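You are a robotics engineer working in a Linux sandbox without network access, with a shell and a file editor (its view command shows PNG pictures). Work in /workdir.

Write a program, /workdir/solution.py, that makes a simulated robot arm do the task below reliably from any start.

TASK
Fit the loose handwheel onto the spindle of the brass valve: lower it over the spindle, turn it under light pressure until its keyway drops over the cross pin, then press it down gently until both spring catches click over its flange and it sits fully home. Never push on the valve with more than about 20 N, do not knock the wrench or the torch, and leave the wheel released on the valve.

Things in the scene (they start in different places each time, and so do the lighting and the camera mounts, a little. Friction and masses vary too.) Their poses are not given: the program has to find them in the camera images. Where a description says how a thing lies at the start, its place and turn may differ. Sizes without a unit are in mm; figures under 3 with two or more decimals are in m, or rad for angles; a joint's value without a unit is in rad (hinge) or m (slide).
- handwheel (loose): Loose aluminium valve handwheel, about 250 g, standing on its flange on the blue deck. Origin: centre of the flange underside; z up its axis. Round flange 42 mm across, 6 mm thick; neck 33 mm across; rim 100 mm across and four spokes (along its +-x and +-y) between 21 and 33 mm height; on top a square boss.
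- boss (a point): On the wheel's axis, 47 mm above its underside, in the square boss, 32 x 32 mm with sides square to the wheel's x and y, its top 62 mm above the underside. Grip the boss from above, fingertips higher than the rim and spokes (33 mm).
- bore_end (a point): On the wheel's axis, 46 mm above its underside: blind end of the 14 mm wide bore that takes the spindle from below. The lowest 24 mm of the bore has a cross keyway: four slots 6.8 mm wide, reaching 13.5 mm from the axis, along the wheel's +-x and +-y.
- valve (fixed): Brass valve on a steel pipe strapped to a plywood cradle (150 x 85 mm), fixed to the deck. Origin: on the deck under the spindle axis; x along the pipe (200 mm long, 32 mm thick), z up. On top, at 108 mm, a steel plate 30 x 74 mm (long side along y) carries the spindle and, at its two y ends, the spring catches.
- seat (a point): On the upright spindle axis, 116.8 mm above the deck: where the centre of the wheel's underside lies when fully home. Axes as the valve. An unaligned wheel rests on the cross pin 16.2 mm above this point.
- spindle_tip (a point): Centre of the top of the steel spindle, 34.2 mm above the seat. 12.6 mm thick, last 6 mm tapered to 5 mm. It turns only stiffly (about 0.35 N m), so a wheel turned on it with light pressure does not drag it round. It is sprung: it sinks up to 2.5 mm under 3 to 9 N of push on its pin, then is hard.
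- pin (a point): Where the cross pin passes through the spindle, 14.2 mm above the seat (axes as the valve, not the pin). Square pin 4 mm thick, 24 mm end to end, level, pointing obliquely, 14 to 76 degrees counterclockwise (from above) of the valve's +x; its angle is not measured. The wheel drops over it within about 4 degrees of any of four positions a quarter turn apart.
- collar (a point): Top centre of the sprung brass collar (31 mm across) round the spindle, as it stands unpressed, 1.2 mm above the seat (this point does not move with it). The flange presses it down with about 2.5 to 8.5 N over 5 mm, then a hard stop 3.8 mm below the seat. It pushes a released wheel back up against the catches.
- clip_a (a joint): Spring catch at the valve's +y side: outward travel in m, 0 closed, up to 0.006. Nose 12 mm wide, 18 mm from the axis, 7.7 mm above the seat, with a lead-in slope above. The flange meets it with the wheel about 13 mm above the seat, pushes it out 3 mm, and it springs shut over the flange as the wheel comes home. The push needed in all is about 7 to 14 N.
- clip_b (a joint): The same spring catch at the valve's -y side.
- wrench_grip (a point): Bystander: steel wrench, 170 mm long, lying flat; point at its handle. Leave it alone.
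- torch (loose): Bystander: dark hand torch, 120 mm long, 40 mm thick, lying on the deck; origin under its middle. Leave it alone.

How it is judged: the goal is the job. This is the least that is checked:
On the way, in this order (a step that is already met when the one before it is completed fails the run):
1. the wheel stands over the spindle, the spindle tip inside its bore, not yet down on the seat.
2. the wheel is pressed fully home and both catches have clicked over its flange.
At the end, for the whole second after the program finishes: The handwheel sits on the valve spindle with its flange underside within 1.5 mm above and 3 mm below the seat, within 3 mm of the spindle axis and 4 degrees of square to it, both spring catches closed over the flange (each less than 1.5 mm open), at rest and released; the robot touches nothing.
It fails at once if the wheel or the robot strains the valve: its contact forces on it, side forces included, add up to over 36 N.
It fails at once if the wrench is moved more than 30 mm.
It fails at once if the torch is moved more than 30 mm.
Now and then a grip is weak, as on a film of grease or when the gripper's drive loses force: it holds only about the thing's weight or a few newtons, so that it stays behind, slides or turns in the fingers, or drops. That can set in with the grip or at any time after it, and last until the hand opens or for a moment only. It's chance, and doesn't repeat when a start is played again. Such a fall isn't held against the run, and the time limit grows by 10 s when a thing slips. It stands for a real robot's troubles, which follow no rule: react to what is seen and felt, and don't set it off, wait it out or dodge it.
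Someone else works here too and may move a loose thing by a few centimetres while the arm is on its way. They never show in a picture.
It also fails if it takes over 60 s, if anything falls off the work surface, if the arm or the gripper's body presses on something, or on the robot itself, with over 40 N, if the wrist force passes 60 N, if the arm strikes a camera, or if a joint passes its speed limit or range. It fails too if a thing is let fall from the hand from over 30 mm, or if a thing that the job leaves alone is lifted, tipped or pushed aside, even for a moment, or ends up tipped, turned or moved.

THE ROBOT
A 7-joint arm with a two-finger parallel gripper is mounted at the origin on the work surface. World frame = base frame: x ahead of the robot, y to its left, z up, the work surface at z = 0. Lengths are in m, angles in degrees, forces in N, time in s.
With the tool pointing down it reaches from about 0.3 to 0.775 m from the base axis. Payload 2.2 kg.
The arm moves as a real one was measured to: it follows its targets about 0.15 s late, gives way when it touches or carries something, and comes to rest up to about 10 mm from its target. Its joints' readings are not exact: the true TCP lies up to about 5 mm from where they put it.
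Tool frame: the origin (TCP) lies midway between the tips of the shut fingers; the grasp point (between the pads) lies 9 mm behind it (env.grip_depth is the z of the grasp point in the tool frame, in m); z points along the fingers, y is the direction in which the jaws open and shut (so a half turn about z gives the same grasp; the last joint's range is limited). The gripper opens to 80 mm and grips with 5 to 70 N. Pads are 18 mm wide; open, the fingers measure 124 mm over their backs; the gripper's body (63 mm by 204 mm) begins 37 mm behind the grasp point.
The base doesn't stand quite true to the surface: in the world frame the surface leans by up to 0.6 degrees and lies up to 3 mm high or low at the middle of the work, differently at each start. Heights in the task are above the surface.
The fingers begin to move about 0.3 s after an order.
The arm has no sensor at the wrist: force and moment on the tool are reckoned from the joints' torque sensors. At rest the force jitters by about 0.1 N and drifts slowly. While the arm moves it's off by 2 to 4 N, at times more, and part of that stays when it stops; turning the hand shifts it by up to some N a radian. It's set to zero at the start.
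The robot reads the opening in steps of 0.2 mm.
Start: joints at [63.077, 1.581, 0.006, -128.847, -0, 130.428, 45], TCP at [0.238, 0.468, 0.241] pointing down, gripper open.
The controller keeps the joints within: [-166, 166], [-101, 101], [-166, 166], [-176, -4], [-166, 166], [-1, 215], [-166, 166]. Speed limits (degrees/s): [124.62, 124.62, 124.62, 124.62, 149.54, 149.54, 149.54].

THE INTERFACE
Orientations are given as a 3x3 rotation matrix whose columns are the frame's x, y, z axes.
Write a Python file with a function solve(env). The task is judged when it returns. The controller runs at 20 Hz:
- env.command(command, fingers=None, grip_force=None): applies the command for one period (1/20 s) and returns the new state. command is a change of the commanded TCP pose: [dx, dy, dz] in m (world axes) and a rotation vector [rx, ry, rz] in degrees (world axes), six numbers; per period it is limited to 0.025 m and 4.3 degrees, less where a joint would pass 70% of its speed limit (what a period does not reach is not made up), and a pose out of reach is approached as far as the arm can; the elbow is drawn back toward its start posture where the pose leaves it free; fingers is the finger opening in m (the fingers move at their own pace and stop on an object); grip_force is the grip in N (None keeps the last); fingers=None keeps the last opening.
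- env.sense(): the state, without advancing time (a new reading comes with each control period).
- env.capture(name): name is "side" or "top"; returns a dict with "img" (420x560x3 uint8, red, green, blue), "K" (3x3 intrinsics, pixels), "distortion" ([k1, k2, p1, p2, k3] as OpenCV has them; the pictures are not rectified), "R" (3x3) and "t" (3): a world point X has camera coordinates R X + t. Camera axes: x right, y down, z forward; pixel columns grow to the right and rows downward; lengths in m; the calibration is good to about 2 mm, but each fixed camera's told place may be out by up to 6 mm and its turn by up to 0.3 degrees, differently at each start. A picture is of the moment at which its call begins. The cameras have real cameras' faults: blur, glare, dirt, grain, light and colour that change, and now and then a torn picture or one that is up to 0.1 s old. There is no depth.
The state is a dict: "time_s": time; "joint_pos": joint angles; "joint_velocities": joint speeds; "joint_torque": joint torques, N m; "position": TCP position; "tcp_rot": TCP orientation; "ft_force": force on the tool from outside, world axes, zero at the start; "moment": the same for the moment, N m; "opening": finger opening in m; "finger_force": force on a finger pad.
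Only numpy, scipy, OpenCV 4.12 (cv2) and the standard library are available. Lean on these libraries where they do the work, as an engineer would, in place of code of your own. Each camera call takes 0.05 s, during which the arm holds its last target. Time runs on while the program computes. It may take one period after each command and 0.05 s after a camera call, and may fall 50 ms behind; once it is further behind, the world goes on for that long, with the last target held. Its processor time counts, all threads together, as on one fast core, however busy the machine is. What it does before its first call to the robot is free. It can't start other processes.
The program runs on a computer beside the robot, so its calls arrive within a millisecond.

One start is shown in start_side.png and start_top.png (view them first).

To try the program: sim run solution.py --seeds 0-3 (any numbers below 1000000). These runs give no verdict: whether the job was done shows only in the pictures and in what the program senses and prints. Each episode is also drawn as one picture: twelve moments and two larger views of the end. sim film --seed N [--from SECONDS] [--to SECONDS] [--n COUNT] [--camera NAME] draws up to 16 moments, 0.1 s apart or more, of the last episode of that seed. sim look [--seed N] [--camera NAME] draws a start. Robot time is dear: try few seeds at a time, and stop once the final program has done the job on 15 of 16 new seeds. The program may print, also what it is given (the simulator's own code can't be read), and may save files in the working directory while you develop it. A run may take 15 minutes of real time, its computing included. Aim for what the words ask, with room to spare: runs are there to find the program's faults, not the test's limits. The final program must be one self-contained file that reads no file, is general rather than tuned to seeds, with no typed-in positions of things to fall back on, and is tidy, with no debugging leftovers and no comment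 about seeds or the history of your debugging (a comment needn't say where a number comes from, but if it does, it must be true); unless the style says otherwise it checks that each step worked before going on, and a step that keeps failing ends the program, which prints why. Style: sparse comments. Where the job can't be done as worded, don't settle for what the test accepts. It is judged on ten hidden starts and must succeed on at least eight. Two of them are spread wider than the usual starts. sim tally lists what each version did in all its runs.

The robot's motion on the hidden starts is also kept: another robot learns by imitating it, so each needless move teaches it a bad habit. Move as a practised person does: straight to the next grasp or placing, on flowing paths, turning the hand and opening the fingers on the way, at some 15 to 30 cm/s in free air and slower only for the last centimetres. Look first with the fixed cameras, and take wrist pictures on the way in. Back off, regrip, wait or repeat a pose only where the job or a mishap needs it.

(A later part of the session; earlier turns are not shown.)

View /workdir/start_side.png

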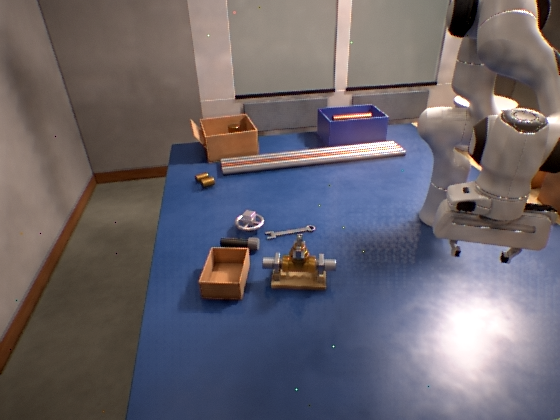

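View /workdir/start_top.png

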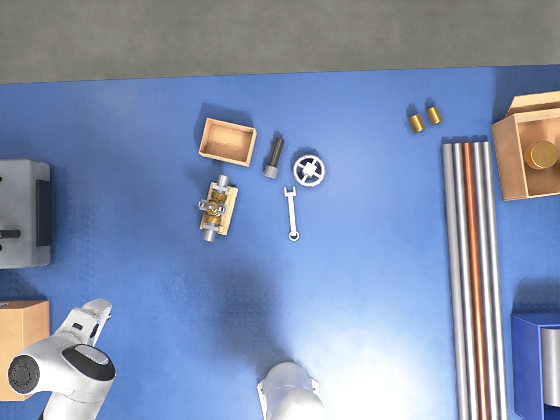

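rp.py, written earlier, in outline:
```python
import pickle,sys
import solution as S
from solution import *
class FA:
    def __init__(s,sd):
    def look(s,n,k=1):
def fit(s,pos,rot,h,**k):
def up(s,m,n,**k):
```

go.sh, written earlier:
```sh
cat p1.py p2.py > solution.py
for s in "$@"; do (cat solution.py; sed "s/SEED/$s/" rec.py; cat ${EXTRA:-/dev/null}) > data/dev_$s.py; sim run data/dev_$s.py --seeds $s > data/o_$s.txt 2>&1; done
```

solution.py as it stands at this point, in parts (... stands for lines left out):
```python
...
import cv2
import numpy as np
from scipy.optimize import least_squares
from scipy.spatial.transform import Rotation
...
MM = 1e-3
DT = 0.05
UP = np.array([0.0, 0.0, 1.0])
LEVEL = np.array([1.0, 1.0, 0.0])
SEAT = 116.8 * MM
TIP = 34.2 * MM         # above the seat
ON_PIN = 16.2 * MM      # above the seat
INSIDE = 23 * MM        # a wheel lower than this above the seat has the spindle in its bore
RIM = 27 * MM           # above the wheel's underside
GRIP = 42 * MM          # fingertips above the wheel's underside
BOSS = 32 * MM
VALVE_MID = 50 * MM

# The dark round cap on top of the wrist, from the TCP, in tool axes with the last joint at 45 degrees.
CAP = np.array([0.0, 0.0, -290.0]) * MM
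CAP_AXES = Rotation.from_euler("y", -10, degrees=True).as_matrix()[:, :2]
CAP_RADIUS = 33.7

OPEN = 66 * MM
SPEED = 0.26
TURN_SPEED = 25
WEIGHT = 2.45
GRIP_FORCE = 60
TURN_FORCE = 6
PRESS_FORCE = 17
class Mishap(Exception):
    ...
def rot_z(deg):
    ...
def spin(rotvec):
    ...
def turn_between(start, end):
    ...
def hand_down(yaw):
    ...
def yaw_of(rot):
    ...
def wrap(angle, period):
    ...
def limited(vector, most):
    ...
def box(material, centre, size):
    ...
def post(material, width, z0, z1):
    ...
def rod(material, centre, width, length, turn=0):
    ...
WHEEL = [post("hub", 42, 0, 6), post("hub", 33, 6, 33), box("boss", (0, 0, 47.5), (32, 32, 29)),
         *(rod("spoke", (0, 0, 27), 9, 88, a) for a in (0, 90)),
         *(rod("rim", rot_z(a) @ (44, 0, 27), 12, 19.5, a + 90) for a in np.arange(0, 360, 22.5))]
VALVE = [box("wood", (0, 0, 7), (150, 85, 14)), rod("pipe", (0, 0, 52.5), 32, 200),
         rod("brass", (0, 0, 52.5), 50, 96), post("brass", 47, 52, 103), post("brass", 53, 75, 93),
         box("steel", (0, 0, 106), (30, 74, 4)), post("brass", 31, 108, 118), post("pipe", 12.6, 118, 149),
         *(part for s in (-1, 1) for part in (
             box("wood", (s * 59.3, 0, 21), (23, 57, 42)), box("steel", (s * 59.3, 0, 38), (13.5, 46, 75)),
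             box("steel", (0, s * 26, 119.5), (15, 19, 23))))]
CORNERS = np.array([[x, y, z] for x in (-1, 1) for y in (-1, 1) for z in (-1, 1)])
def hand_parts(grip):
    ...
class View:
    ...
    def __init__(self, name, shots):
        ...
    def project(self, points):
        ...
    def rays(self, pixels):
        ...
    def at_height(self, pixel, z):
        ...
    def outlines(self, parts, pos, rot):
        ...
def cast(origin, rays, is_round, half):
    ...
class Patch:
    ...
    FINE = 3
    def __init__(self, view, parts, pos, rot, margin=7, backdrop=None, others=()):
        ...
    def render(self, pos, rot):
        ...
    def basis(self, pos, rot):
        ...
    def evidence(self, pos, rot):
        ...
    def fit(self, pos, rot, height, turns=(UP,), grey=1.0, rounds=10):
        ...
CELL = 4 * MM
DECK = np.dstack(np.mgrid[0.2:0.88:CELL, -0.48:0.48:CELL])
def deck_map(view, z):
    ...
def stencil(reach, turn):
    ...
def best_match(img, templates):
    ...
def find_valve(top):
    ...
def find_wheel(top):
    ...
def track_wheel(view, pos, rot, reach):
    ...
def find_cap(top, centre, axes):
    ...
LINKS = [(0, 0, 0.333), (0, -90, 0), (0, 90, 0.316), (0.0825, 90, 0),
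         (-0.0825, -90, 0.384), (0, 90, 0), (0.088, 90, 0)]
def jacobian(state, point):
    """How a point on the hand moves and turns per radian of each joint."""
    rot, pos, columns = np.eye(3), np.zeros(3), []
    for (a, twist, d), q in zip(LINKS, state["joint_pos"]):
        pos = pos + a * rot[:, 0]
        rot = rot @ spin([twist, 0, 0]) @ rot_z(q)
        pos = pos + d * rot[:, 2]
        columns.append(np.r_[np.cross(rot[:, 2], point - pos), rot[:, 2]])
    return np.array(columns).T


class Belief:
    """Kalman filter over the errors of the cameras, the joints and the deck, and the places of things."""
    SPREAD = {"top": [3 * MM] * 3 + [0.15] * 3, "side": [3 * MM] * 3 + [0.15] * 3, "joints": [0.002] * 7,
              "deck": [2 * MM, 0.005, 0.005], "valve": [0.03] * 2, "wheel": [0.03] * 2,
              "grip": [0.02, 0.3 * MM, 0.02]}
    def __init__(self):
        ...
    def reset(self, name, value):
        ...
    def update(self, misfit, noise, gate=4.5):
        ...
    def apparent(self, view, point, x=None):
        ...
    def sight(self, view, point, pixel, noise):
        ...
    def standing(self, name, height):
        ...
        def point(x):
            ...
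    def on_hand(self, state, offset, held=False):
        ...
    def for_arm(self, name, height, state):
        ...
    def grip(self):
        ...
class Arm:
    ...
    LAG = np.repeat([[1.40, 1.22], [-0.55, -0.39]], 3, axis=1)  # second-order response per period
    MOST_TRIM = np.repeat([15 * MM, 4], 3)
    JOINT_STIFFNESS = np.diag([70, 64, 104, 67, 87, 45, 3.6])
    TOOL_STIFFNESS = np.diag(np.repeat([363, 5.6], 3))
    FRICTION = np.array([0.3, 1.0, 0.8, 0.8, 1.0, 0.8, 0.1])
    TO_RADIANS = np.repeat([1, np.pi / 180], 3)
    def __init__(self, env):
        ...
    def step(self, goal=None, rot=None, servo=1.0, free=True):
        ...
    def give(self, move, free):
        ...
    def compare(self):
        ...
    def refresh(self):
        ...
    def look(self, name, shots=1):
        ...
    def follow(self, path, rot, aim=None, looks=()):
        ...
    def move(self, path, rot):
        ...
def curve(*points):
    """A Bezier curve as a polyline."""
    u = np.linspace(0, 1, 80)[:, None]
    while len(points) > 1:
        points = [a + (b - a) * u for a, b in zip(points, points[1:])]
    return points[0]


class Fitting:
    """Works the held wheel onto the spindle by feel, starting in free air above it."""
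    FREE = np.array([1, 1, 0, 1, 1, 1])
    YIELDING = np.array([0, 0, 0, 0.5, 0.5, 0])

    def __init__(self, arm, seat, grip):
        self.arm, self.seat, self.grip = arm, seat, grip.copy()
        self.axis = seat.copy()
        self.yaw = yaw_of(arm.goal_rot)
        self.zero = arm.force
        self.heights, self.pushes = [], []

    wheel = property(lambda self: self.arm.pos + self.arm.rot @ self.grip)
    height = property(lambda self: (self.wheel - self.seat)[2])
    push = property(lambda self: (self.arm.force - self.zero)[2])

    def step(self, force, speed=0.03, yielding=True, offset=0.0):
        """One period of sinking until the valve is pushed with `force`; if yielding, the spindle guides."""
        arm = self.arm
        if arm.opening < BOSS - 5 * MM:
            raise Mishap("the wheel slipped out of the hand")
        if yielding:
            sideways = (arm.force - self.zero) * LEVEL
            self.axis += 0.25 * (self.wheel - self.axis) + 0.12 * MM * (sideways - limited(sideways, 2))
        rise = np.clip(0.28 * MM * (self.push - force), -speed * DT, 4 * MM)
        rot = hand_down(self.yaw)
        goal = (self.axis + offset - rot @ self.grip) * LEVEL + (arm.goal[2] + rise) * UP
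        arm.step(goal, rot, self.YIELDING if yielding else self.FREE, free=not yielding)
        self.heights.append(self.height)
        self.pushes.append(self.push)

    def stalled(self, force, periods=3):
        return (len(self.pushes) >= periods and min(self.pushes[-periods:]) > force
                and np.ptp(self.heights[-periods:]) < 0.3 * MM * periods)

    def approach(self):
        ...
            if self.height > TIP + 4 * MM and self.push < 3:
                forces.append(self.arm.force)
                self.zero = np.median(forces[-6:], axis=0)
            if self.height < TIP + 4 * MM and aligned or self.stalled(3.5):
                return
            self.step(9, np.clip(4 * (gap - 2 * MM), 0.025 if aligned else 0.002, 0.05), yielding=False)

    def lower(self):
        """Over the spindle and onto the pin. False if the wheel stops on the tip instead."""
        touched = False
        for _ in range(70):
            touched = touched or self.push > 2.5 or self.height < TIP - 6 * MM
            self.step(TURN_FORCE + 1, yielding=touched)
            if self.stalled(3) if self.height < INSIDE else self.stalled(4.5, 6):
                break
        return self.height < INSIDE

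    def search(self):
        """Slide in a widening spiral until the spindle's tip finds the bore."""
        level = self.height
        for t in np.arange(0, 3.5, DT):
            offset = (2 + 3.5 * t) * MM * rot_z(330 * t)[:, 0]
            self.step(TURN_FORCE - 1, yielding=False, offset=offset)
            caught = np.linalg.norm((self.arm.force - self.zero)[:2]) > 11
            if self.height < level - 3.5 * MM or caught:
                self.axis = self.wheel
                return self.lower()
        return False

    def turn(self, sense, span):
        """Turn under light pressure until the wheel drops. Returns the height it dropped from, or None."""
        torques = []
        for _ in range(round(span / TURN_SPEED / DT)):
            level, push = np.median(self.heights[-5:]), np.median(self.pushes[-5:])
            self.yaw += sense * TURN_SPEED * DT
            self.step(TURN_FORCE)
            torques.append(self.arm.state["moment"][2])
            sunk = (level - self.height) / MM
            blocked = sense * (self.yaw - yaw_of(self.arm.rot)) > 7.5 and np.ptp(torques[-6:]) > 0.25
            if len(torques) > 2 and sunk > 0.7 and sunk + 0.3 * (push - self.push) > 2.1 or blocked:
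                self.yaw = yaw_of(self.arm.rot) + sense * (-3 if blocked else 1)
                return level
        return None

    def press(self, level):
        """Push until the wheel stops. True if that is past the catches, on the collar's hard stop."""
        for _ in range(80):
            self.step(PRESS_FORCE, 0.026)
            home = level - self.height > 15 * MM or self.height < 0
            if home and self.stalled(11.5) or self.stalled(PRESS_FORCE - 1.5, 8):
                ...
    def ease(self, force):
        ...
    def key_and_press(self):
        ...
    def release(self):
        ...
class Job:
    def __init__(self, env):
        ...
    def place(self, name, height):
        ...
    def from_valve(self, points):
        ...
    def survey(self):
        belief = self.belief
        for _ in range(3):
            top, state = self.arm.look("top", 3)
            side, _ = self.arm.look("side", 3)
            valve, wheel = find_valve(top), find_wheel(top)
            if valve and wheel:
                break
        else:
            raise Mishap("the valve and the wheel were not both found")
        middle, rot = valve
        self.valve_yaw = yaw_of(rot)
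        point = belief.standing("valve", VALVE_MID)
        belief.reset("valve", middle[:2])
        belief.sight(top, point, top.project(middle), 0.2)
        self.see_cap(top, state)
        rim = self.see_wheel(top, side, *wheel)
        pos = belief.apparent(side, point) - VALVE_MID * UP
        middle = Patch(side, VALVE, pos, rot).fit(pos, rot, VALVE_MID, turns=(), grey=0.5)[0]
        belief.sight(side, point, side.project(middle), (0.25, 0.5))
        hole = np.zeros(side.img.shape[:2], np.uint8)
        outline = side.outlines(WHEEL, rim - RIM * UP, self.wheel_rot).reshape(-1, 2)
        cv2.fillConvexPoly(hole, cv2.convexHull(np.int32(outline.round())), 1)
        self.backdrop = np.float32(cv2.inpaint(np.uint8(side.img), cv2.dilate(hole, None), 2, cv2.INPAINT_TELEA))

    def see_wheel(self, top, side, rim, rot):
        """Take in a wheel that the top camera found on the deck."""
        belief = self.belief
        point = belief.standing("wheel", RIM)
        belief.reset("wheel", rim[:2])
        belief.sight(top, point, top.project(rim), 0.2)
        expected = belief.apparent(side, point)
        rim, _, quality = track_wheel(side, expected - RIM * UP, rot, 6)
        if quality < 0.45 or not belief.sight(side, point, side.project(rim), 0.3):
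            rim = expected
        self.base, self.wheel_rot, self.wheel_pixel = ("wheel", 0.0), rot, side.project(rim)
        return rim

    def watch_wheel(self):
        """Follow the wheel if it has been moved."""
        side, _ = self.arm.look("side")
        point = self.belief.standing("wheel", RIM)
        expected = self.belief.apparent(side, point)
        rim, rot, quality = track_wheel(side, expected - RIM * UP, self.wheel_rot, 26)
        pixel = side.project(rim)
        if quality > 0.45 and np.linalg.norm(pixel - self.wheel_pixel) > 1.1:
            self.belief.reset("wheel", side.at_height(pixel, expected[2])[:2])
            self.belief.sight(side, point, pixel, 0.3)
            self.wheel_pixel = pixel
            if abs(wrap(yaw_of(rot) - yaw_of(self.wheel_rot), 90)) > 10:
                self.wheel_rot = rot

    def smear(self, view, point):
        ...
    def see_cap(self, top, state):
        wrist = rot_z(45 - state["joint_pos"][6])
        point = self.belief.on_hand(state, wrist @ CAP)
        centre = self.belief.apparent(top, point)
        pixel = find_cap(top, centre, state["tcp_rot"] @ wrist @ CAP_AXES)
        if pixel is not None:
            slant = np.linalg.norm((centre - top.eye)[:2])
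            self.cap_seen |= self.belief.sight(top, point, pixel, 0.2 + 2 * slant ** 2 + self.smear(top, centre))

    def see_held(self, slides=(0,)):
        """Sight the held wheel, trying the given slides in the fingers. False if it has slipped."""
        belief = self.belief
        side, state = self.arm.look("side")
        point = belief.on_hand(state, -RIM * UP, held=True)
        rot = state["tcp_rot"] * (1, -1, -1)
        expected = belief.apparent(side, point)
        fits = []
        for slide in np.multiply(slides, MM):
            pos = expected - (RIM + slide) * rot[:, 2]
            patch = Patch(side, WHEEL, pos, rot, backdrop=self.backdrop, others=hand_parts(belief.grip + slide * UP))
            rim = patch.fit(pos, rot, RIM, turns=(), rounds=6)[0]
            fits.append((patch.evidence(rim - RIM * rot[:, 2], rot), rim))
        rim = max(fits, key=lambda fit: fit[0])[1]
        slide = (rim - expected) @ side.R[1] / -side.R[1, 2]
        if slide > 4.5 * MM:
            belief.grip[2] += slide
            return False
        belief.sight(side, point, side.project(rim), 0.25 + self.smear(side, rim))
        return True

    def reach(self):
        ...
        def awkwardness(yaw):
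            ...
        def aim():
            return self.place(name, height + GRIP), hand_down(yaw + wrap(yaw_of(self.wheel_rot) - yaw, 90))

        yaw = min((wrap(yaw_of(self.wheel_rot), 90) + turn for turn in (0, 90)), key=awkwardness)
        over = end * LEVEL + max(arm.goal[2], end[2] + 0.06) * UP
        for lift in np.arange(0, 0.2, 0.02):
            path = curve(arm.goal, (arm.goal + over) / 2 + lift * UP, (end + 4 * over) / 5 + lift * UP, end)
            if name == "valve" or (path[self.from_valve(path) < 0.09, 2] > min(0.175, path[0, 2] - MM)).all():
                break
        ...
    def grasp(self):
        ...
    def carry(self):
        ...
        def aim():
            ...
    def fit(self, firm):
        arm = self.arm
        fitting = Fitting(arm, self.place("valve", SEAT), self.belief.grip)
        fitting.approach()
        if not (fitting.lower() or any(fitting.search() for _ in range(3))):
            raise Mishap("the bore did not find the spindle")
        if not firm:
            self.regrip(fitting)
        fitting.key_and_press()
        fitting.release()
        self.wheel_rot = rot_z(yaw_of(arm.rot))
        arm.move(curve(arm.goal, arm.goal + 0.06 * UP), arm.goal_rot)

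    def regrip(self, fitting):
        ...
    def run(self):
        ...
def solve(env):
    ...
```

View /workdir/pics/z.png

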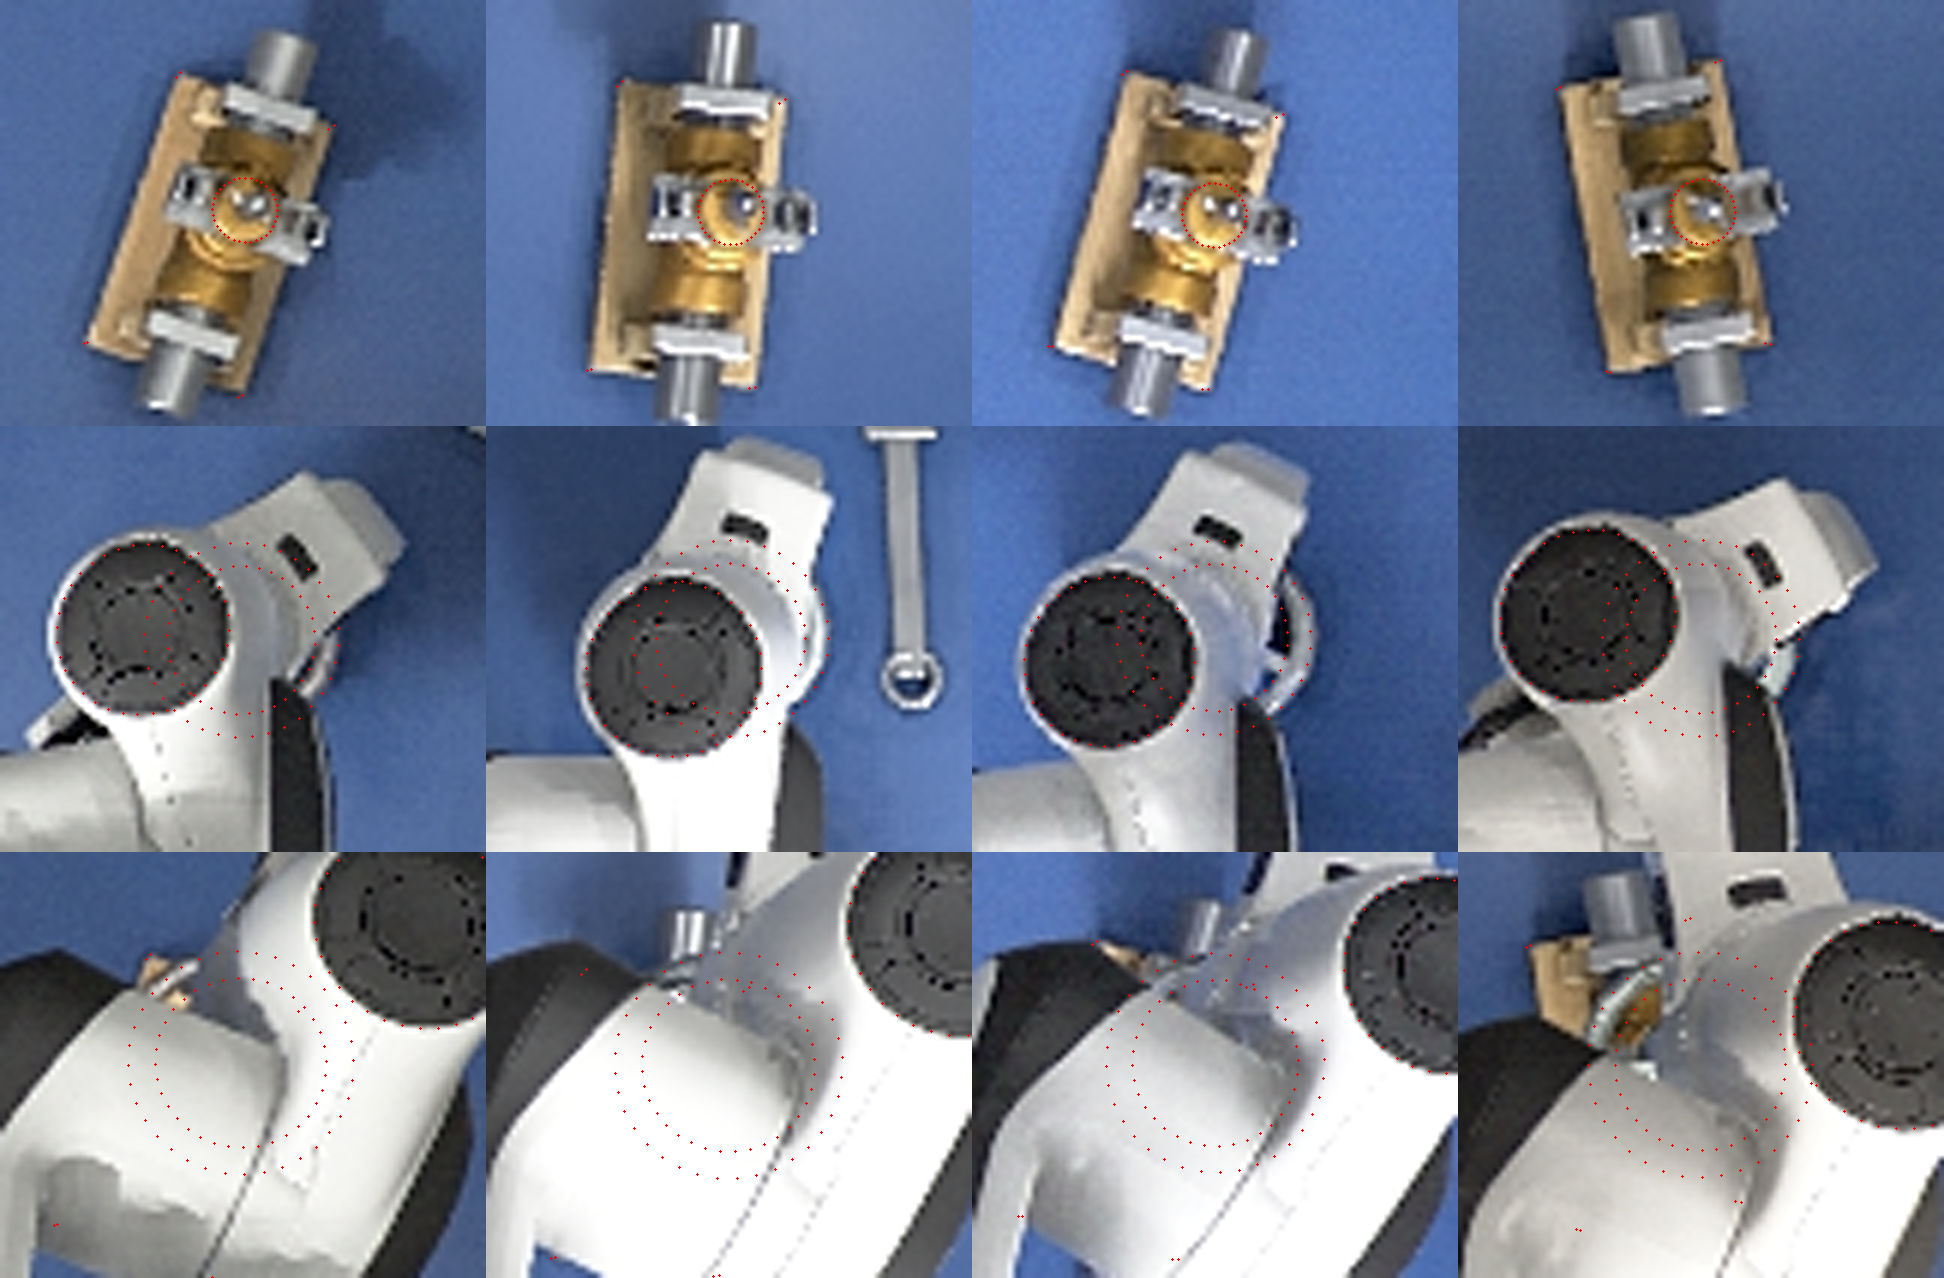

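```bash
cd /workdir; cat > ex.py <<'E'
import rp,glob,re
from rp import *
Patch.fit=rp._f
SEQ=[];CUR={}
def up(s,m,n,**k):
    f=sys._getframe(1); names=[]
    while f: names.append(f); f=f.f_back
    e=m(s.x); J=np.array([m(s.x+d)-e for d in np.eye(len(s.x))*1e-5]).T/1e-5; info={}
    if names[0].f_code.co_name=='sight':
        view=names[0].f_locals['view']; L=names[1].f_locals; fn=names[1].f_code.co_name
        tag={'survey':'valve','see_wheel':'wheel','watch_wheel':'wheel','see_cap':'cap','see_held':'held'}[fn]+'_'+view.name
        info['px']=(names[0].f_locals['pixel']-view.K[:2,2])/400
        if fn=='see_cap':
            R=L['state']['tcp_rot']@L['wrist']; c=L['centre']; info['C']=np.array([view.project(c+r*MM)-view.project(c) for r in R.T]).T; info['slant']=L['slant']; info['sm']=L['self'].smear(view,c)
        if fn=='see_held': info['sm']=L['self'].smear(view,L['rim'])
    else: tag=CUR.get('tag','grasp')
    SEQ.append((tag,e-J@s.x,J,info)); return rp._u(s,m,n,**k)
Belief.update=up
_r=Belief.reset
def rs(s,n,v): SEQ.append(('reset',n,np.array(v),None)); _r(s,n,v)
Belief.reset=rs
out={}
for sd in sorted(int(re.findall(r'\d+',f)[0]) for f in glob.glob('data/cal/*.pkl')):
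    SEQ.clear();CUR.clear(); j,e=run(sd); b=j.belief; v=b.standing('valve',SEAT)
    if sd==17 and len(e)==3:
        st=dict(j.arm.state); st['tcp_rot']=hand_down(yaw_of(st['tcp_rot'])); st['position']=j.place('valve',SEAT)+np.array([-1,-5.5,20])*MM-st['tcp_rot']@b.grip; j.truth=[st]
    for k,st in enumerate(j.truth):
        CUR['tag']='truth%d'%k; h=b.on_hand(st,np.zeros(3),held=True); b.update(lambda x:(h(x)-v(x))[:2]/MM,.7,gate=99)
    if len(e)==5:
        st=min((l[1] for l in j.arm.log if l[0]=='cmd' and l[1]['time_s']>j.arm.time and l[1]['opening']<.033),key=lambda s:s['position'][2])
        CUR['tag']='z'; h=b.on_hand(st,np.zeros(3),held=True); b.update(lambda x:(h(x)-v(x))[2:]/MM+3.8,.5,gate=99)
    out[sd]=list(SEQ)
pickle.dump((out,b.at),open('data/lin.pkl','wb'))
E
cat > ml.py <<'E'
import pickle,numpy as np,sys
from scipy.optimize import minimize
np.set_printoptions(precision=1,suppress=True,linewidth=200,floatmode='fixed',sign=' ')
D,at=pickle.load(open('data/lin.pkl','rb')); N=30
SG=dict(cp=3,cr=.15,j=.115,dz=2,dt=.005,gy=.3,valve_top=.2,wheel_top=.2,wheel_side=.3,vsu=.25,vsv=.5,cap=.2,slant=2,hu=.25,hv=.25,gx=.6,gz=.4,t0=.7,t1=.9,z=.4,foc=.002)
BI=dict(cx=5,cy=2,cz=8,bvu=.15,bvv=.3,bhu=.15,bhv=.3,bwv=.2,t0x=.4,t1x=1,t1y=.5,bz=.5,vtu=.1,vtv=.1,vts=1)
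def par(p): return {**{k:v*np.exp(.5*q) for (k,v),q in zip(SG.items(),p)},**{k:v*q for (k,v),q in zip(BI.items(),p[len(SG):])}}
def kf(P,seq):
    sp=dict(top=[P['cp']*1e-3]*3+[P['cr']]*3,side=[P['cp']*1e-3]*3+[P['cr']]*3,joints=[np.radians(P['j'])]*7,deck=[P['dz']*1e-3,P['dt'],P['dt']],valve=[.03]*2,wheel=[.03]*2,grip=[.02,P['gy']*1e-3,.02])
    x=np.zeros(N+2);C=np.diag(np.r_[np.concatenate(list(sp.values())),P['foc'],P['foc']]**2);ll=0;o={}
    for tag,e0,J,I in seq:
        if tag=='reset': a=at[e0];x[a]=J;C[a]=0;C[:,a]=0;C[a,a]=np.diag(np.square(sp[e0]));continue
        F=np.zeros((len(e0),2))
        if 'px' in I: F[:,int('side' in tag)]=I['px']*400
        J=np.c_[J,F]
        if tag=='cap_top': n=P['cap']+P['slant']*I['slant']**2+I['sm'];b=I['C']@[P['cx'],P['cy'],P['cz']]
        elif tag=='held_side': n=np.array([P['hu'],P['hv']])+I['sm'];b=[P['bhu'],P['bhv']]
        elif tag=='valve_top': n=P[tag];b=np.array([P['vtu'],P['vtv']])+P['vts']*I['px']
        else: n,b={'valve_side':([P['vsu'],P['vsv']],[P['bvu'],P['bvv']]),'wheel_top':(P['wheel_top'],0),'wheel_side':(P['wheel_side'],[0,P['bwv']]),'grasp':([P['gx'],P['gz']],0),'truth0':(P['t0'],[P['t0x'],0]),'truth1':(P['t1'],[P['t1x'],P['t1y']]),'z':(P['z'],P['bz'])}[tag]
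        e=e0+J@x+b;S=J@C@J.T+np.eye(len(e))*np.square(n);Si=np.linalg.inv(S);ll+=e@Si@e+np.log(np.linalg.det(S));K=C@J.T@Si;x=x-K@e;C=C-K@J@C;o[tag]=(e,np.sqrt(np.diag(S)))
    return ll,o,x
f=lambda p:sum(kf(par(p),s)[0] for s in D.values())+p@p
p=np.zeros(len(SG)+len(BI));print(f(p)); r=minimize(f,p,method='L-BFGS-B',options=dict(maxiter=35,eps=1e-4));P=par(r.x);print(r.fun,{k:round(float(v),4) for k,v in P.items()})
for sd,s in D.items(): o=kf(P,s);print(sd,kf(par(p),s)[1]['truth0'][0],*o[1]['truth0'],o[2][:12]*np.tile(np.repeat([1e3,10],3),2),np.degrees(o[2][12:18])*10)
E
export OPENBLAS_NUM_THREADS=1; python3 ex.py; time python3 ml.py
```

```text
Traceback (most recent call last):
  File "/workdir/ml.py", line 23, in <module>
    p=np.zeros(len(SG)+len(BI));print(f(p)); r=minimize(f,p,method='L-BFGS-B',options=dict(maxiter=35,eps=1e-4));P=par(r.x);print(r.fun,{k:round(float(v),4) for k,v in P.items()})
                                      ~^^^
  File "/workdir/ml.py", line 22, in <lambda>
    f=lambda p:sum(kf(par(p),s)[0] for s in D.values())+p@p
               ~~~^^^^^^^^^^^^^^^^^^^^^^^^^^^^^^^^^^^^^
  File "/workdir/ml.py", line 22, in <genexpr>
    f=lambda p:sum(kf(par(p),s)[0] for s in D.values())+p@p
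                   ~~^^^^^^^^^^
  File "/workdir/ml.py", line 20, in kf
    e=e0+J@x+b;S=J@C@J.T+np.eye(len(e))*np.square(n);Si=np.linalg.inv(S);ll+=e@Si@e+np.log(np.linalg.det(S));K=C@J.T@Si;x=x-K@e;C=C-K@J@C;o[tag]=(e,np.sqrt(np.diag(S)))
         ~^~
ValueError: matmul: Input operand 1 has a mismatch in its core dimension 0, with gufunc signature (n?,k),(k,m?)->(n?,m?) (size 32 is different from 31)

real	0m0.394s
user	0m0.336s
sys	0m0.048s
```

```bash
cd /workdir; sed -i 's/N=30/N=29/' ml.py; export OPENBLAS_NUM_THREADS=1; time python3 ml.py
```

```text
852.0875319072971
741.1872808934608 {'cp': 2.4629, 'cr': 0.12, 'j': 0.1186, 'dz': 1.8502, 'dt': 0.0047, 'gy': 0.3271, 'valve_top': 0.1452, 'wheel_top': 0.1882, 'wheel_side': 0.1354, 'vsu': 0.1938, 'vsv': 0.2809, 'cap': 0.0613, 'slant': 0.7388, 'hu': 0.1204, 'hv': 0.1807, 'gx': 0.6663, 'gz': 0.3328, 't0': 0.3717, 't1': 0.5787, 'z': 0.3703, 'foc': 0.0013, 'cx': -0.3672, 'cy': 1.7287, 'cz': -0.3316, 'bvu': -0.0733, 'bvv': 0.1697, 'bhu': 0.0644, 'bhv': -0.1448, 'bwv': -0.0421, 't0x': 0.0088, 't1x': -0.3374, 't1y': 0.1215, 'bz': 0.4311, 'vtu': -0.0867, 'vtv': 0.0207, 'vts': -0.9529}
0 [ 0.1 -0.7] [ 0.6  0.3] [ 1.0  1.4] [ 2.7  1.7  0.7  0.4 -0.5 -1.6 -1.8  0.9 -0.6  0.4  0.7 -0.1] [-0.3  0.8  0.9 -0.1 -0.0 -0.1]
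1 [ 1.3 -0.6] [ 1.6  0.2] [ 0.9  1.3] [-3.5  3.0 -1.8  2.3  1.7  0.3 -0.5 -0.1 -0.0 -0.4  0.6 -0.5] [ 0.6  0.5  0.9 -0.6  0.6  0.2]
2 [-1.1 -1.2] [-0.0 -0.2] [ 1.0  1.7] [ 2.3  0.6  1.9  0.4 -0.2 -0.4  1.5  1.8 -2.3  1.2 -0.6  0.1] [-0.3  0.1  0.4  0.7 -0.0 -0.2]
3 [-0.2  0.1] [-0.0  0.4] [ 0.8  1.3] [ 0.7 -1.4  1.0 -0.4  0.6  0.2 -1.4  1.8 -0.9 -1.2  0.2 -0.2] [ 0.8  0.8  0.3 -0.6  0.6 -0.3]
4 [ 0.2 -0.4] [ 0.7  0.4] [ 0.9  1.2] [-1.6  2.2 -3.8  0.8  0.3 -1.4 -1.4 -0.1  0.7 -0.0  0.8  0.8] [ 0.3  0.5  0.3 -1.4  0.1 -0.2]
5 [ 0.0 -0.3] [ 0.3  0.4] [ 0.9  1.1] [-0.1  1.4 -2.2 -0.1  0.6 -1.0 -0.5  1.4 -0.1  0.6  0.2  0.2] [ 0.0  0.6  0.2 -1.0  0.1 -0.5]
6 [-0.4 -0.1] [ 0.6  0.6] [ 0.9  1.3] [-1.6  0.7 -0.7 -0.6  0.8  0.3 -1.6  2.0  0.2 -0.1  0.4 -1.2] [ 0.5  0.3  0.6 -0.2 -0.6 -0.2]
8 [-0.4 -2.9] [ 0.4 -1.0] [ 0.9  1.5] [-0.7 -2.4  2.1 -0.6  0.8  0.0 -2.6 -0.8  2.3 -1.0  1.2 -0.2] [ 0.1  0.6  0.5 -0.5  0.2 -0.2]
9 [-0.0  2.4] [ 0.5  2.4] [ 1.1  1.3] [ 4.8  2.5 -0.6  0.2 -0.8 -1.5  0.8  2.2 -2.2  2.2 -0.4  1.3] [ 0.7  0.7  0.9 -0.3  0.2 -1.0]
10 [-0.8 -0.5] [-0.1  0.8] [ 0.9  1.6] [-0.1  1.1 -1.1 -0.1 -0.0 -0.9 -1.6  1.3 -0.8  1.5  0.9  0.5] [ 1.0  0.6  0.9 -0.8  0.1  0.3]
11 [-1.4 -1.6] [-0.9 -0.8] [ 1.2  1.3] [-3.9  0.6 -0.8 -0.7  1.5  1.1  2.5 -1.6 -0.1 -0.3 -0.8  1.1] [ 0.8  0.2  0.5 -0.7 -0.4  0.0]
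12 [-0.4 -0.5] [-0.5 -0.2] [ 0.8  1.0] [-0.9  2.3 -2.8  0.9  0.8 -1.1 -1.7 -0.6  1.7 -0.7 -0.2  1.0] [ 0.9  0.6  0.8 -0.9 -0.1 -0.3]
13 [-0.1  0.7] [ 0.1  0.7] [ 0.9  1.3] [ 2.7  2.9  0.6  1.0 -1.7  0.3 -1.7 -1.9  1.1 -0.5  0.7 -0.4] [ 0.7 -0.3  0.4  0.2 -0.2  0.2]
14 [-0.3  0.2] [-0.3  0.0] [ 0.8  1.2] [-1.5  2.4 -0.0  0.9  1.0  0.3  0.3  0.2  0.7 -0.5 -0.4  0.8] [ 1.5 -0.1  1.3 -0.1 -0.0 -0.3]
15 [-3.6 -6.9] [-3.0 -5.6] [ 0.8  1.6] [ 0.5  1.1  2.1  0.3  0.3  0.1 -2.7  1.6  0.1  0.8 -0.1 -0.5] [ 1.5  1.1  1.7 -1.5  1.3 -0.5]
16 [-0.2 -1.5] [ 0.2 -0.3] [ 1.0  1.5] [-4.0 -1.3 -1.4 -0.7  1.2 -0.2  0.2 -0.3  1.5 -0.7 -0.2  0.9] [ 0.2 -0.2  0.8 -0.5  0.3 -0.0]
17 [-1.2 -5.3] [-0.2 -3.9] [ 0.8  1.4] [-3.5  3.0 -0.4  1.3  1.5  0.2 -0.3 -0.2  2.6 -1.2  0.6  0.3] [ 1.3  0.7  1.0 -1.3  1.4 -0.1]

real	0m14.817s
user	0m14.726s
sys	0m0.051s
```

```bash
cd /workdir; python3 - <<'E'
s=open('p1.py').read()
s=s.replace("[0.0, 0.0, -290.0]","[-0.4, 1.7, -291.0]").replace('[3 * MM] * 3 + [0.15] * 3','[2.8 * MM] * 3 + [0.14] * 3')
open('p1.py','w').write(s)
s=open('p2.py').read()
s=s.replace("0.2 + 2 * slant ** 2","0.1 + slant ** 2").replace("(0.25, 0.5))","(0.2, 0.4))").replace("side.project(rim), 0.3)","side.project(rim), 0.2)").replace("point, pixel, 0.3)","point, pixel, 0.2)").replace("0.25 + self.smear","0.2 + self.smear")
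a=s.index("    def lower(");b=s.index("    def turn(")
s=s[:a]+'''    def lower(self):
        """Over the spindle and onto the pin, led by the taper. False if the wheel stops on the tip instead."""
        touched = False
        for k in range(60):
            touched = touched or self.push > 2.5 or self.height < TIP - 6 * MM
            self.step(TURN_FORCE + 1, yielding=touched)
            if self.height < INSIDE and self.stalled(3):
                return True
            if k > 6 and self.stalled(4.5, 6 if np.linalg.norm(self.sideways) < 3 else 20):
                break
        return self.height < INSIDE

    def search(self):
        """Slide the wheel on the tip until it sinks: to and fro along one slot, with a small weave across."""
        along, across = rot_z(self.yaw).T[:2]
        start, reach = self.seat, 9 * MM
        heading = np.copysign(1, along[1] * self.seat[1])
        for _ in range(4):
            level, self.axis = self.height, self.wheel
            for k in range(110):
                if (self.axis - start) @ along * heading > reach:
                    heading, reach = -heading, min(reach + 2 * MM, 14 * MM)
                self.axis = self.axis + heading * along * 0.014 * DT
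                weave = min(2.5 + 0.06 * k, 7) * MM * np.sin(0.45 * k)
                self.step(TURN_FORCE, yielding=False, offset=weave * across)
                if level - self.height > (1 if np.linalg.norm(self.sideways) > 6 else 2.6) * MM:
                    break
                if np.linalg.norm(self.sideways) > 11:
                    heading = -heading
                    break
            else:
                return False
            self.axis = self.wheel
            if self.lower():
                return True
        return False

'''+s[b:]
s=s.replace('''            sideways = (arm.force - self.zero) * LEVEL
''','').replace("(sideways - limited(sideways, 2))","(self.sideways - limited(self.sideways, 2))")
s=s.replace('''self.zero)[2])
''','''self.zero)[2])
    sideways = property(lambda self: (self.arm.force - self.zero) * LEVEL)
''',1).replace("any(fitting.search() for _ in range(3))","fitting.search()").replace("< 0.3 * MM * periods)","< 0.3 * MM * min(periods, 6))")
open('p2.py','w').write(s)
E
cat p1.py p2.py > solution.py;  OPENBLAS_NUM_THREADS=1 python3 rp.py 0 2 5 6 10 11 12 13 14 16 1 9 3 4 8 15 17 | grep err | cut -c1-90;  bash go.sh 15 17; for s in 15 17; do grep -v -E "printed|1 run|drawn" data/o_$s.txt; done;  cat data/f_17.txt | awk 'NR%2'
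```

```text
0 err [ 0.4 -0.2  0.7  0.3 -1.3] grip [-4.0 -0.0 37.6] valve [ 450.6 -144.4    0.7] True j
2 err [-0.4 -0.6  0.5 -0.3 -2.1] grip [-4.7 -0.0 37.3] valve [ 409.4 -266.2   -1.8] True j
5 err [ 0.2 -0.3  0.9 -1.1 -0.1] grip [-3.4 -0.1 37.3] valve [ 517.9   41.1    0.6] True j
6 err [ 0.4 -0.1  0.6 -0.0 -0.3] grip [-0.7 -0.1 40.2] valve [510.9 -98.4   0.7] True join
10 err [-0.3 -0.1  0.0 -0.4  0.1] grip [-2.8 -0.0 34.5] valve [ 609.6 -284.2   -0.7] True 
11 err [-1.4 -1.3 -2.7 -1.1  0.3] grip [-2.9 -0.0 37.0] valve [ 404.1 -184.3    0.8] True 
12 err [-0.4 -0.5 -0.4 -0.8 -1.1] grip [-1.7 -0.1 39.7] valve [ 571.6  184.0    1.3] True 
13 err [-0.3 -0.0 -0.2  0.6  0.5] grip [-3.8  0.0 38.1] valve [ 405.0  235.4    1.5] True 
14 err [-0.2 -0.2  0.6  0.0  0.4] grip [-3.2 -0.0 39.9] valve [634.4 239.2  -1.3] True joi
16 err [-0.1 -1.3 -0.1 -1.9 -1.4] grip [ 0.9 -0.0 40.6] valve [ 550.1   19.1    0.7] True 
1 err [ 1.5 -0.4  1.1 -2.6 -0.4] grip [-3.4 -0.0 36.8] valve [ 609.3  169.1    0.6] True j
9 err [ 0.6  2.1  2.5  2.4 -0.7] grip [-5.5 -0.0 38.4] valve [441.6 188.7  -1.6] True join
3 err [-0.1 -0.2  1.7 -0.3  1.6] grip [-0.2 -0.1 40.4] valve [ 521.3  134.9    0.0] True j
4 err [ 0.3 -0.4  1.6 -0.4  0.9] grip [-5.0 -0.0 40.4] valve [ 499.8 -169.1    1.4] True j
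8 err [ 0.1 -1.5 -0.5 -1.5  0.3] grip [ 1.8 -0.0 40.5] valve [ 536.2 -199.3    1.5] True j
15 err [-3.0 -6.4 -3.2 -6.5 -0.7] grip [-0.8 -0.0 40.5] valve [ 614.8 -205.2   -1.0] True 
17 err [ 2.9 -3.3 25.3] grip [-1.9 -0.0 40.2] valve [ 642.7 -243.4    2.2] True joints [ 1
seed 15: ran (13.73 s, 0.23 s of it while the program computed)
  peaks (forces smoothed over 0.04 s; joint_speed as a share of its limit): {'wrist_N': 14.96, 'joint_speed': 0.4}
    3.61 grasp None [-1.6 -0.0 40.9]
    6.21 carry 1.0 [-0.8 -0.1 40.6]
    7.18 approach None [  1.2   0.1  37.7] maxF 0.9
    8.13 lower 0.0 [  0.9   0.2  29.2] maxF 6.6
    9.33 lower 1.0 [-2.7 -6.8 14.4] maxF 7.1
    9.33 search 1.0 [-2.7 -6.8 14.4] maxF 7.1
    9.98 turn 0.0135 [-2.7 -7.1 12.3] maxF 7.1
    11.03 press 1.0 [-2.4 -6.8 -4.6] maxF 14.8
    The wheel is home and released.
seed 17: ran (14.99 s, 0.19 s of it while the program computed)
  peaks (forces smoothed over 0.04 s; joint_speed as a share of its limit): {'wrist_N': 12.46, 'joint_speed': 0.38}
    3.73 grasp None [-1.8 -0.0 40.8]
    6.33 carry 1.0 [-1.7 -0.0 40.3]
    7.24 approach None [  0.2   0.3  38.2] maxF 0.6
    8.29 lower 1.0 [-0.9 -4.3 14.7] maxF 6.9
    11.19 turn 0.0144 [-3.1 -4.5 12.3] maxF 7.6
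    12.29 press 1.0 [-2.1 -3.8 -5.0] maxF 16.2
    The wheel is home and released.
6.44 approach [  4.4   1.8  55.6] [ 0.1 -0.3 -0.1] 84.8 -0.1 [-0.4  0.7] 0.35 31.9 59
6.54 approach [  4.2   1.8  55.3] [ 0.3 -0.1  0.4] 84.7 -0.0 [-0.4  0.8] 0.34 31.9 59
6.64 approach [  2.4   2.4  52.7] [ 0.2 -0.1  0.2] 84.7 -0.0 [-0.6  0.9] 0.32 31.9 59
6.74 approach [  0.3   2.3  47.9] [-0.3 -0.6 -0.3] 84.7 -0.0 [-0.7  1.0] 0.23 31.9 59
6.84 approach [-0.9  1.8 43.1] [-0.8 -0.7 -1.0] 84.8 -0.1 [-0.6  0.8] 0.17 31.9 59
6.94 approach [-1.0  1.4 40.3] [ 0.5 -1.0 -1.1] 84.9 -0.2 [-0.4  0.6] 0.06 31.9 59
7.04 approach [-0.2  1.0 39.6] [ 0.7 -0.6 -1.4] 84.9 -0.2 [-0.2  0.4] 0.06 31.9 59
7.14 approach [  0.4   0.5  39.5] [ 0.4 -0.2  0.2] 84.9 -0.2 [-0.1  0.2] 0.06 31.9 59
7.24 approach [  0.2   0.3  38.2] [ 0.0 -0.2  0.3] 84.8 -0.1 [-0.0  0.1] 0.02 31.9 59
7.34 lower [-0.8  0.5 35.5] [ 0.1  0.3 -0.0] 84.8 -0.1 [-0.1  0.1] 0.11 31.9 59
7.44 lower [-1.4  0.7 32.5] [ 0.4 -0.2  2.3] 84.8 -0.1 [-0.0  0.0] 0.05 31.9 59
7.54 lower [-1.0  0.6 31.4] [ 3.2 -1.0  1.9] 84.7 -0.1 [ 0.1 -0.1] 0.07 31.9 59
7.64 lower [  0.1   0.1  29.4] [ 0.7 -0.6  4.6] 84.7 -0.0 [ 0.3 -0.2] 0.03 31.9 59
7.74 lower [-0.2 -1.8 27.4] [ 0.5 -3.3  4.6] 84.7 -0.0 [ 0.3 -0.4] -0.12 31.9 59
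7.84 lower [-0.3 -3.0 25.7] [-0.8 -1.5  5.6] 84.7 0.0 [ 0.3 -0.4] -0.02 31.9 59
7.94 lower [-0.5 -3.5 23.5] [ 0.4 -1.7  3.1] 84.7 0.0 [ 0.2 -0.4] 0.02 31.9 59
8.04 lower [-0.7 -3.9 20.0] [ 0.4 -2.1  2.8] 84.7 0.0 [ 0.2 -0.3] -0.09 31.9 59
8.14 lower [-0.8 -4.1 16.8] [ 0.3 -2.3  3.1] 84.7 0.0 [ 0.1 -0.2] -0.17 31.9 59
8.24 lower [-0.9 -4.3 14.8] [ 0.1 -1.6  6.0] 84.7 0.0 [ 0.1 -0.1] -0.10 31.9 59
8.34 turn [-0.9 -4.4 14.6] [ 0.2 -1.4  6.4] 84.7 -1.3 [ 0.1 -0.1] -0.13 31.9 59
8.44 turn [-0.9 -4.4 14.5] [-0.2 -0.8  6.8] 84.2 -3.3 [ 0.1 -0.0] -0.06 31.9 59
8.54 turn [-1.0 -4.5 14.5] [-0.4 -0.7  6.9] 82.7 -4.2 [ 0.2  0.0] -0.05 31.9 59
8.64 turn [-1.0 -4.5 14.5] [-0.9 -0.6  7.1] 80.6 -4.6 [ 0.2  0.0] -0.09 31.9 59
8.74 turn [-1.1 -4.5 14.6] [-0.6  0.3  5.8] 78.3 -4.8 [ 0.2  0.0] 0.09 31.9 59
8.84 turn [-1.1 -4.5 14.6] [ 0.2  0.3  5.3] 75.8 -4.9 [ 0.2 -0.0] 0.13 31.9 59
8.94 turn [-1.1 -4.4 14.6] [ 0.2  0.3  4.7] 73.4 -5.0 [ 0.2 -0.0] 0.14 31.9 59
9.04 turn [-1.2 -4.4 14.6] [ 1.0 -0.1  4.9] 70.9 -5.0 [ 0.2 -0.0] 0.15 31.9 59
9.14 turn [-1.3 -4.4 14.6] [ 0.9  0.1  5.6] 68.5 -5.0 [ 0.2 -0.0] 0.18 31.9 59
9.24 turn [-1.3 -4.4 14.6] [ 0.4  1.9  5.9] 66.0 -5.1 [ 0.2 -0.0] 0.37 31.9 59
9.34 turn [-1.4 -4.3 14.6] [ 0.5  1.0  5.6] 63.5 -5.1 [ 0.2 -0.0] 0.23 31.9 59
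9.44 turn [-1.5 -4.3 14.6] [ 0.5  1.0  4.8] 61.0 -5.1 [ 0.2 -0.0] 0.25 31.9 59
9.54 turn [-1.5 -4.3 14.6] [ 0.1  1.8  5.0] 58.6 -5.1 [ 0.2 -0.0] 0.29 31.9 59
9.64 turn [-1.6 -4.3 14.6] [ 0.2  1.0  4.5] 56.1 -5.1 [ 0.2 -0.0] 0.18 31.9 59
9.74 turn [-1.8 -4.4 14.5] [ 0.7  0.1  3.5] 53.6 -5.2 [ 0.2 -0.0] 0.11 31.9 59
9.84 turn [-1.9 -4.4 14.2] [ 1.4 -0.5  4.9] 51.1 -5.2 [ 0.1 -0.0] 0.09 31.9 59
9.94 turn [-2.1 -4.4 13.9] [ 1.1  0.4  6.5] 48.6 -5.2 [ 0.1  0.0] 0.06 31.9 59
10.04 turn [-2.2 -4.3 13.8] [ 1.3 -0.1  7.6] 46.2 -5.2 [ 0.1 -0.0] 0.03 31.9 59
10.14 turn [-2.2 -4.4 13.8] [ 1.7  0.4  7.5] 43.7 -5.3 [ 0.1 -0.0] 0.14 31.9 59
10.24 turn [-2.3 -4.4 13.9] [ 1.8  1.0  7.3] 41.2 -5.3 [ 0.1 -0.1] 0.16 31.9 59
10.34 turn [-2.3 -4.5 13.9] [ 2.1  1.6  6.8] 38.7 -5.3 [ 0.1 -0.2] 0.24 31.9 59
10.44 turn [-2.4 -4.6 14.1] [ 2.3  0.8  7.1] 36.3 -5.3 [ 0.1 -0.2] 0.26 31.9 59
10.54 turn [-2.4 -4.7 14.2] [ 2.3 -0.7  6.5] 33.8 -5.3 [ 0.1 -0.3] 0.17 31.9 59
10.64 turn [-2.5 -5.0 14.3] [ 2.1 -0.6  5.8] 31.3 -5.4 [ 0.0 -0.3] 0.14 31.9 59
10.74 turn [-2.5 -5.0 14.3] [ 2.3  0.7  5.7] 28.8 -5.4 [ 0.0 -0.3] 0.25 31.9 59
10.84 turn [-2.6 -5.0 14.4] [ 2.8  0.5  5.4] 26.4 -5.4 [ 0.0 -0.3] 0.34 31.9 59
10.94 turn [-2.6 -4.9 14.4] [ 2.4 -0.2  4.9] 23.9 -5.4 [ 0.0 -0.4] 0.27 31.9 59
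11.04 turn [-2.6 -4.8 14.4] [ 2.7  1.3  4.9] 21.4 -5.5 [ 0.0 -0.3] 0.36 31.9 59
11.14 turn [-2.8 -4.6 13.6] [ 4.6  0.3  2.2] 18.9 -5.4 [ 0.0 -0.3] 0.46 31.9 59
11.24 press [-2.9 -4.4 11.2] [ 4.7  0.1  3.7] 16.4 0.2 [-0.1 -0.2] 0.37 31.9 59
11.34 press [-2.9 -4.4 10.1] [ 4.7  0.4  4.6] 15.3 1.3 [-0.1 -0.2] 0.44 31.9 59
11.44 press [-2.9 -4.4  9.3] [ 4.4 -0.1  5.0] 15.4 1.3 [-0.1 -0.2] 0.42 31.9 59
11.54 press [-2.8 -4.3  7.7] [ 4.3 -0.1  5.7] 15.4 1.2 [-0.1 -0.2] 0.45 31.9 59
11.64 press [-2.8 -4.2  5.1] [ 4.7 -1.0  2.6] 15.4 1.2 [-0.2 -0.2] 0.45 31.9 59
11.74 press [-2.6 -4.0  0.4] [ 5.4 -1.4  1.1] 15.4 1.2 [-0.2 -0.2] 0.58 31.9 59
11.84 press [-2.5 -4.0 -3.1] [ 3.5 -1.6  7.3] 15.4 1.2 [-0.3 -0.2] 0.57 31.9 59
11.94 press [-2.4 -4.0 -3.2] [ 3.1 -1.4  8.1] 15.4 1.2 [-0.3 -0.2] 0.57 31.9 59
12.04 press [-2.4 -3.9 -3.4] [ 3.2 -1.6  8.8] 15.4 1.2 [-0.2 -0.1] 0.59 31.9 59
12.14 press [-2.3 -3.9 -4.3] [ 2.5 -1.2 10.0] 15.4 1.3 [-0.2  0.0] 0.54 31.9 59
12.24 press [-2.2 -3.9 -4.9] [ 0.6 -0.5 15.5] 15.3 1.3 [-0.1  0.1] 0.56 31.9 59
```

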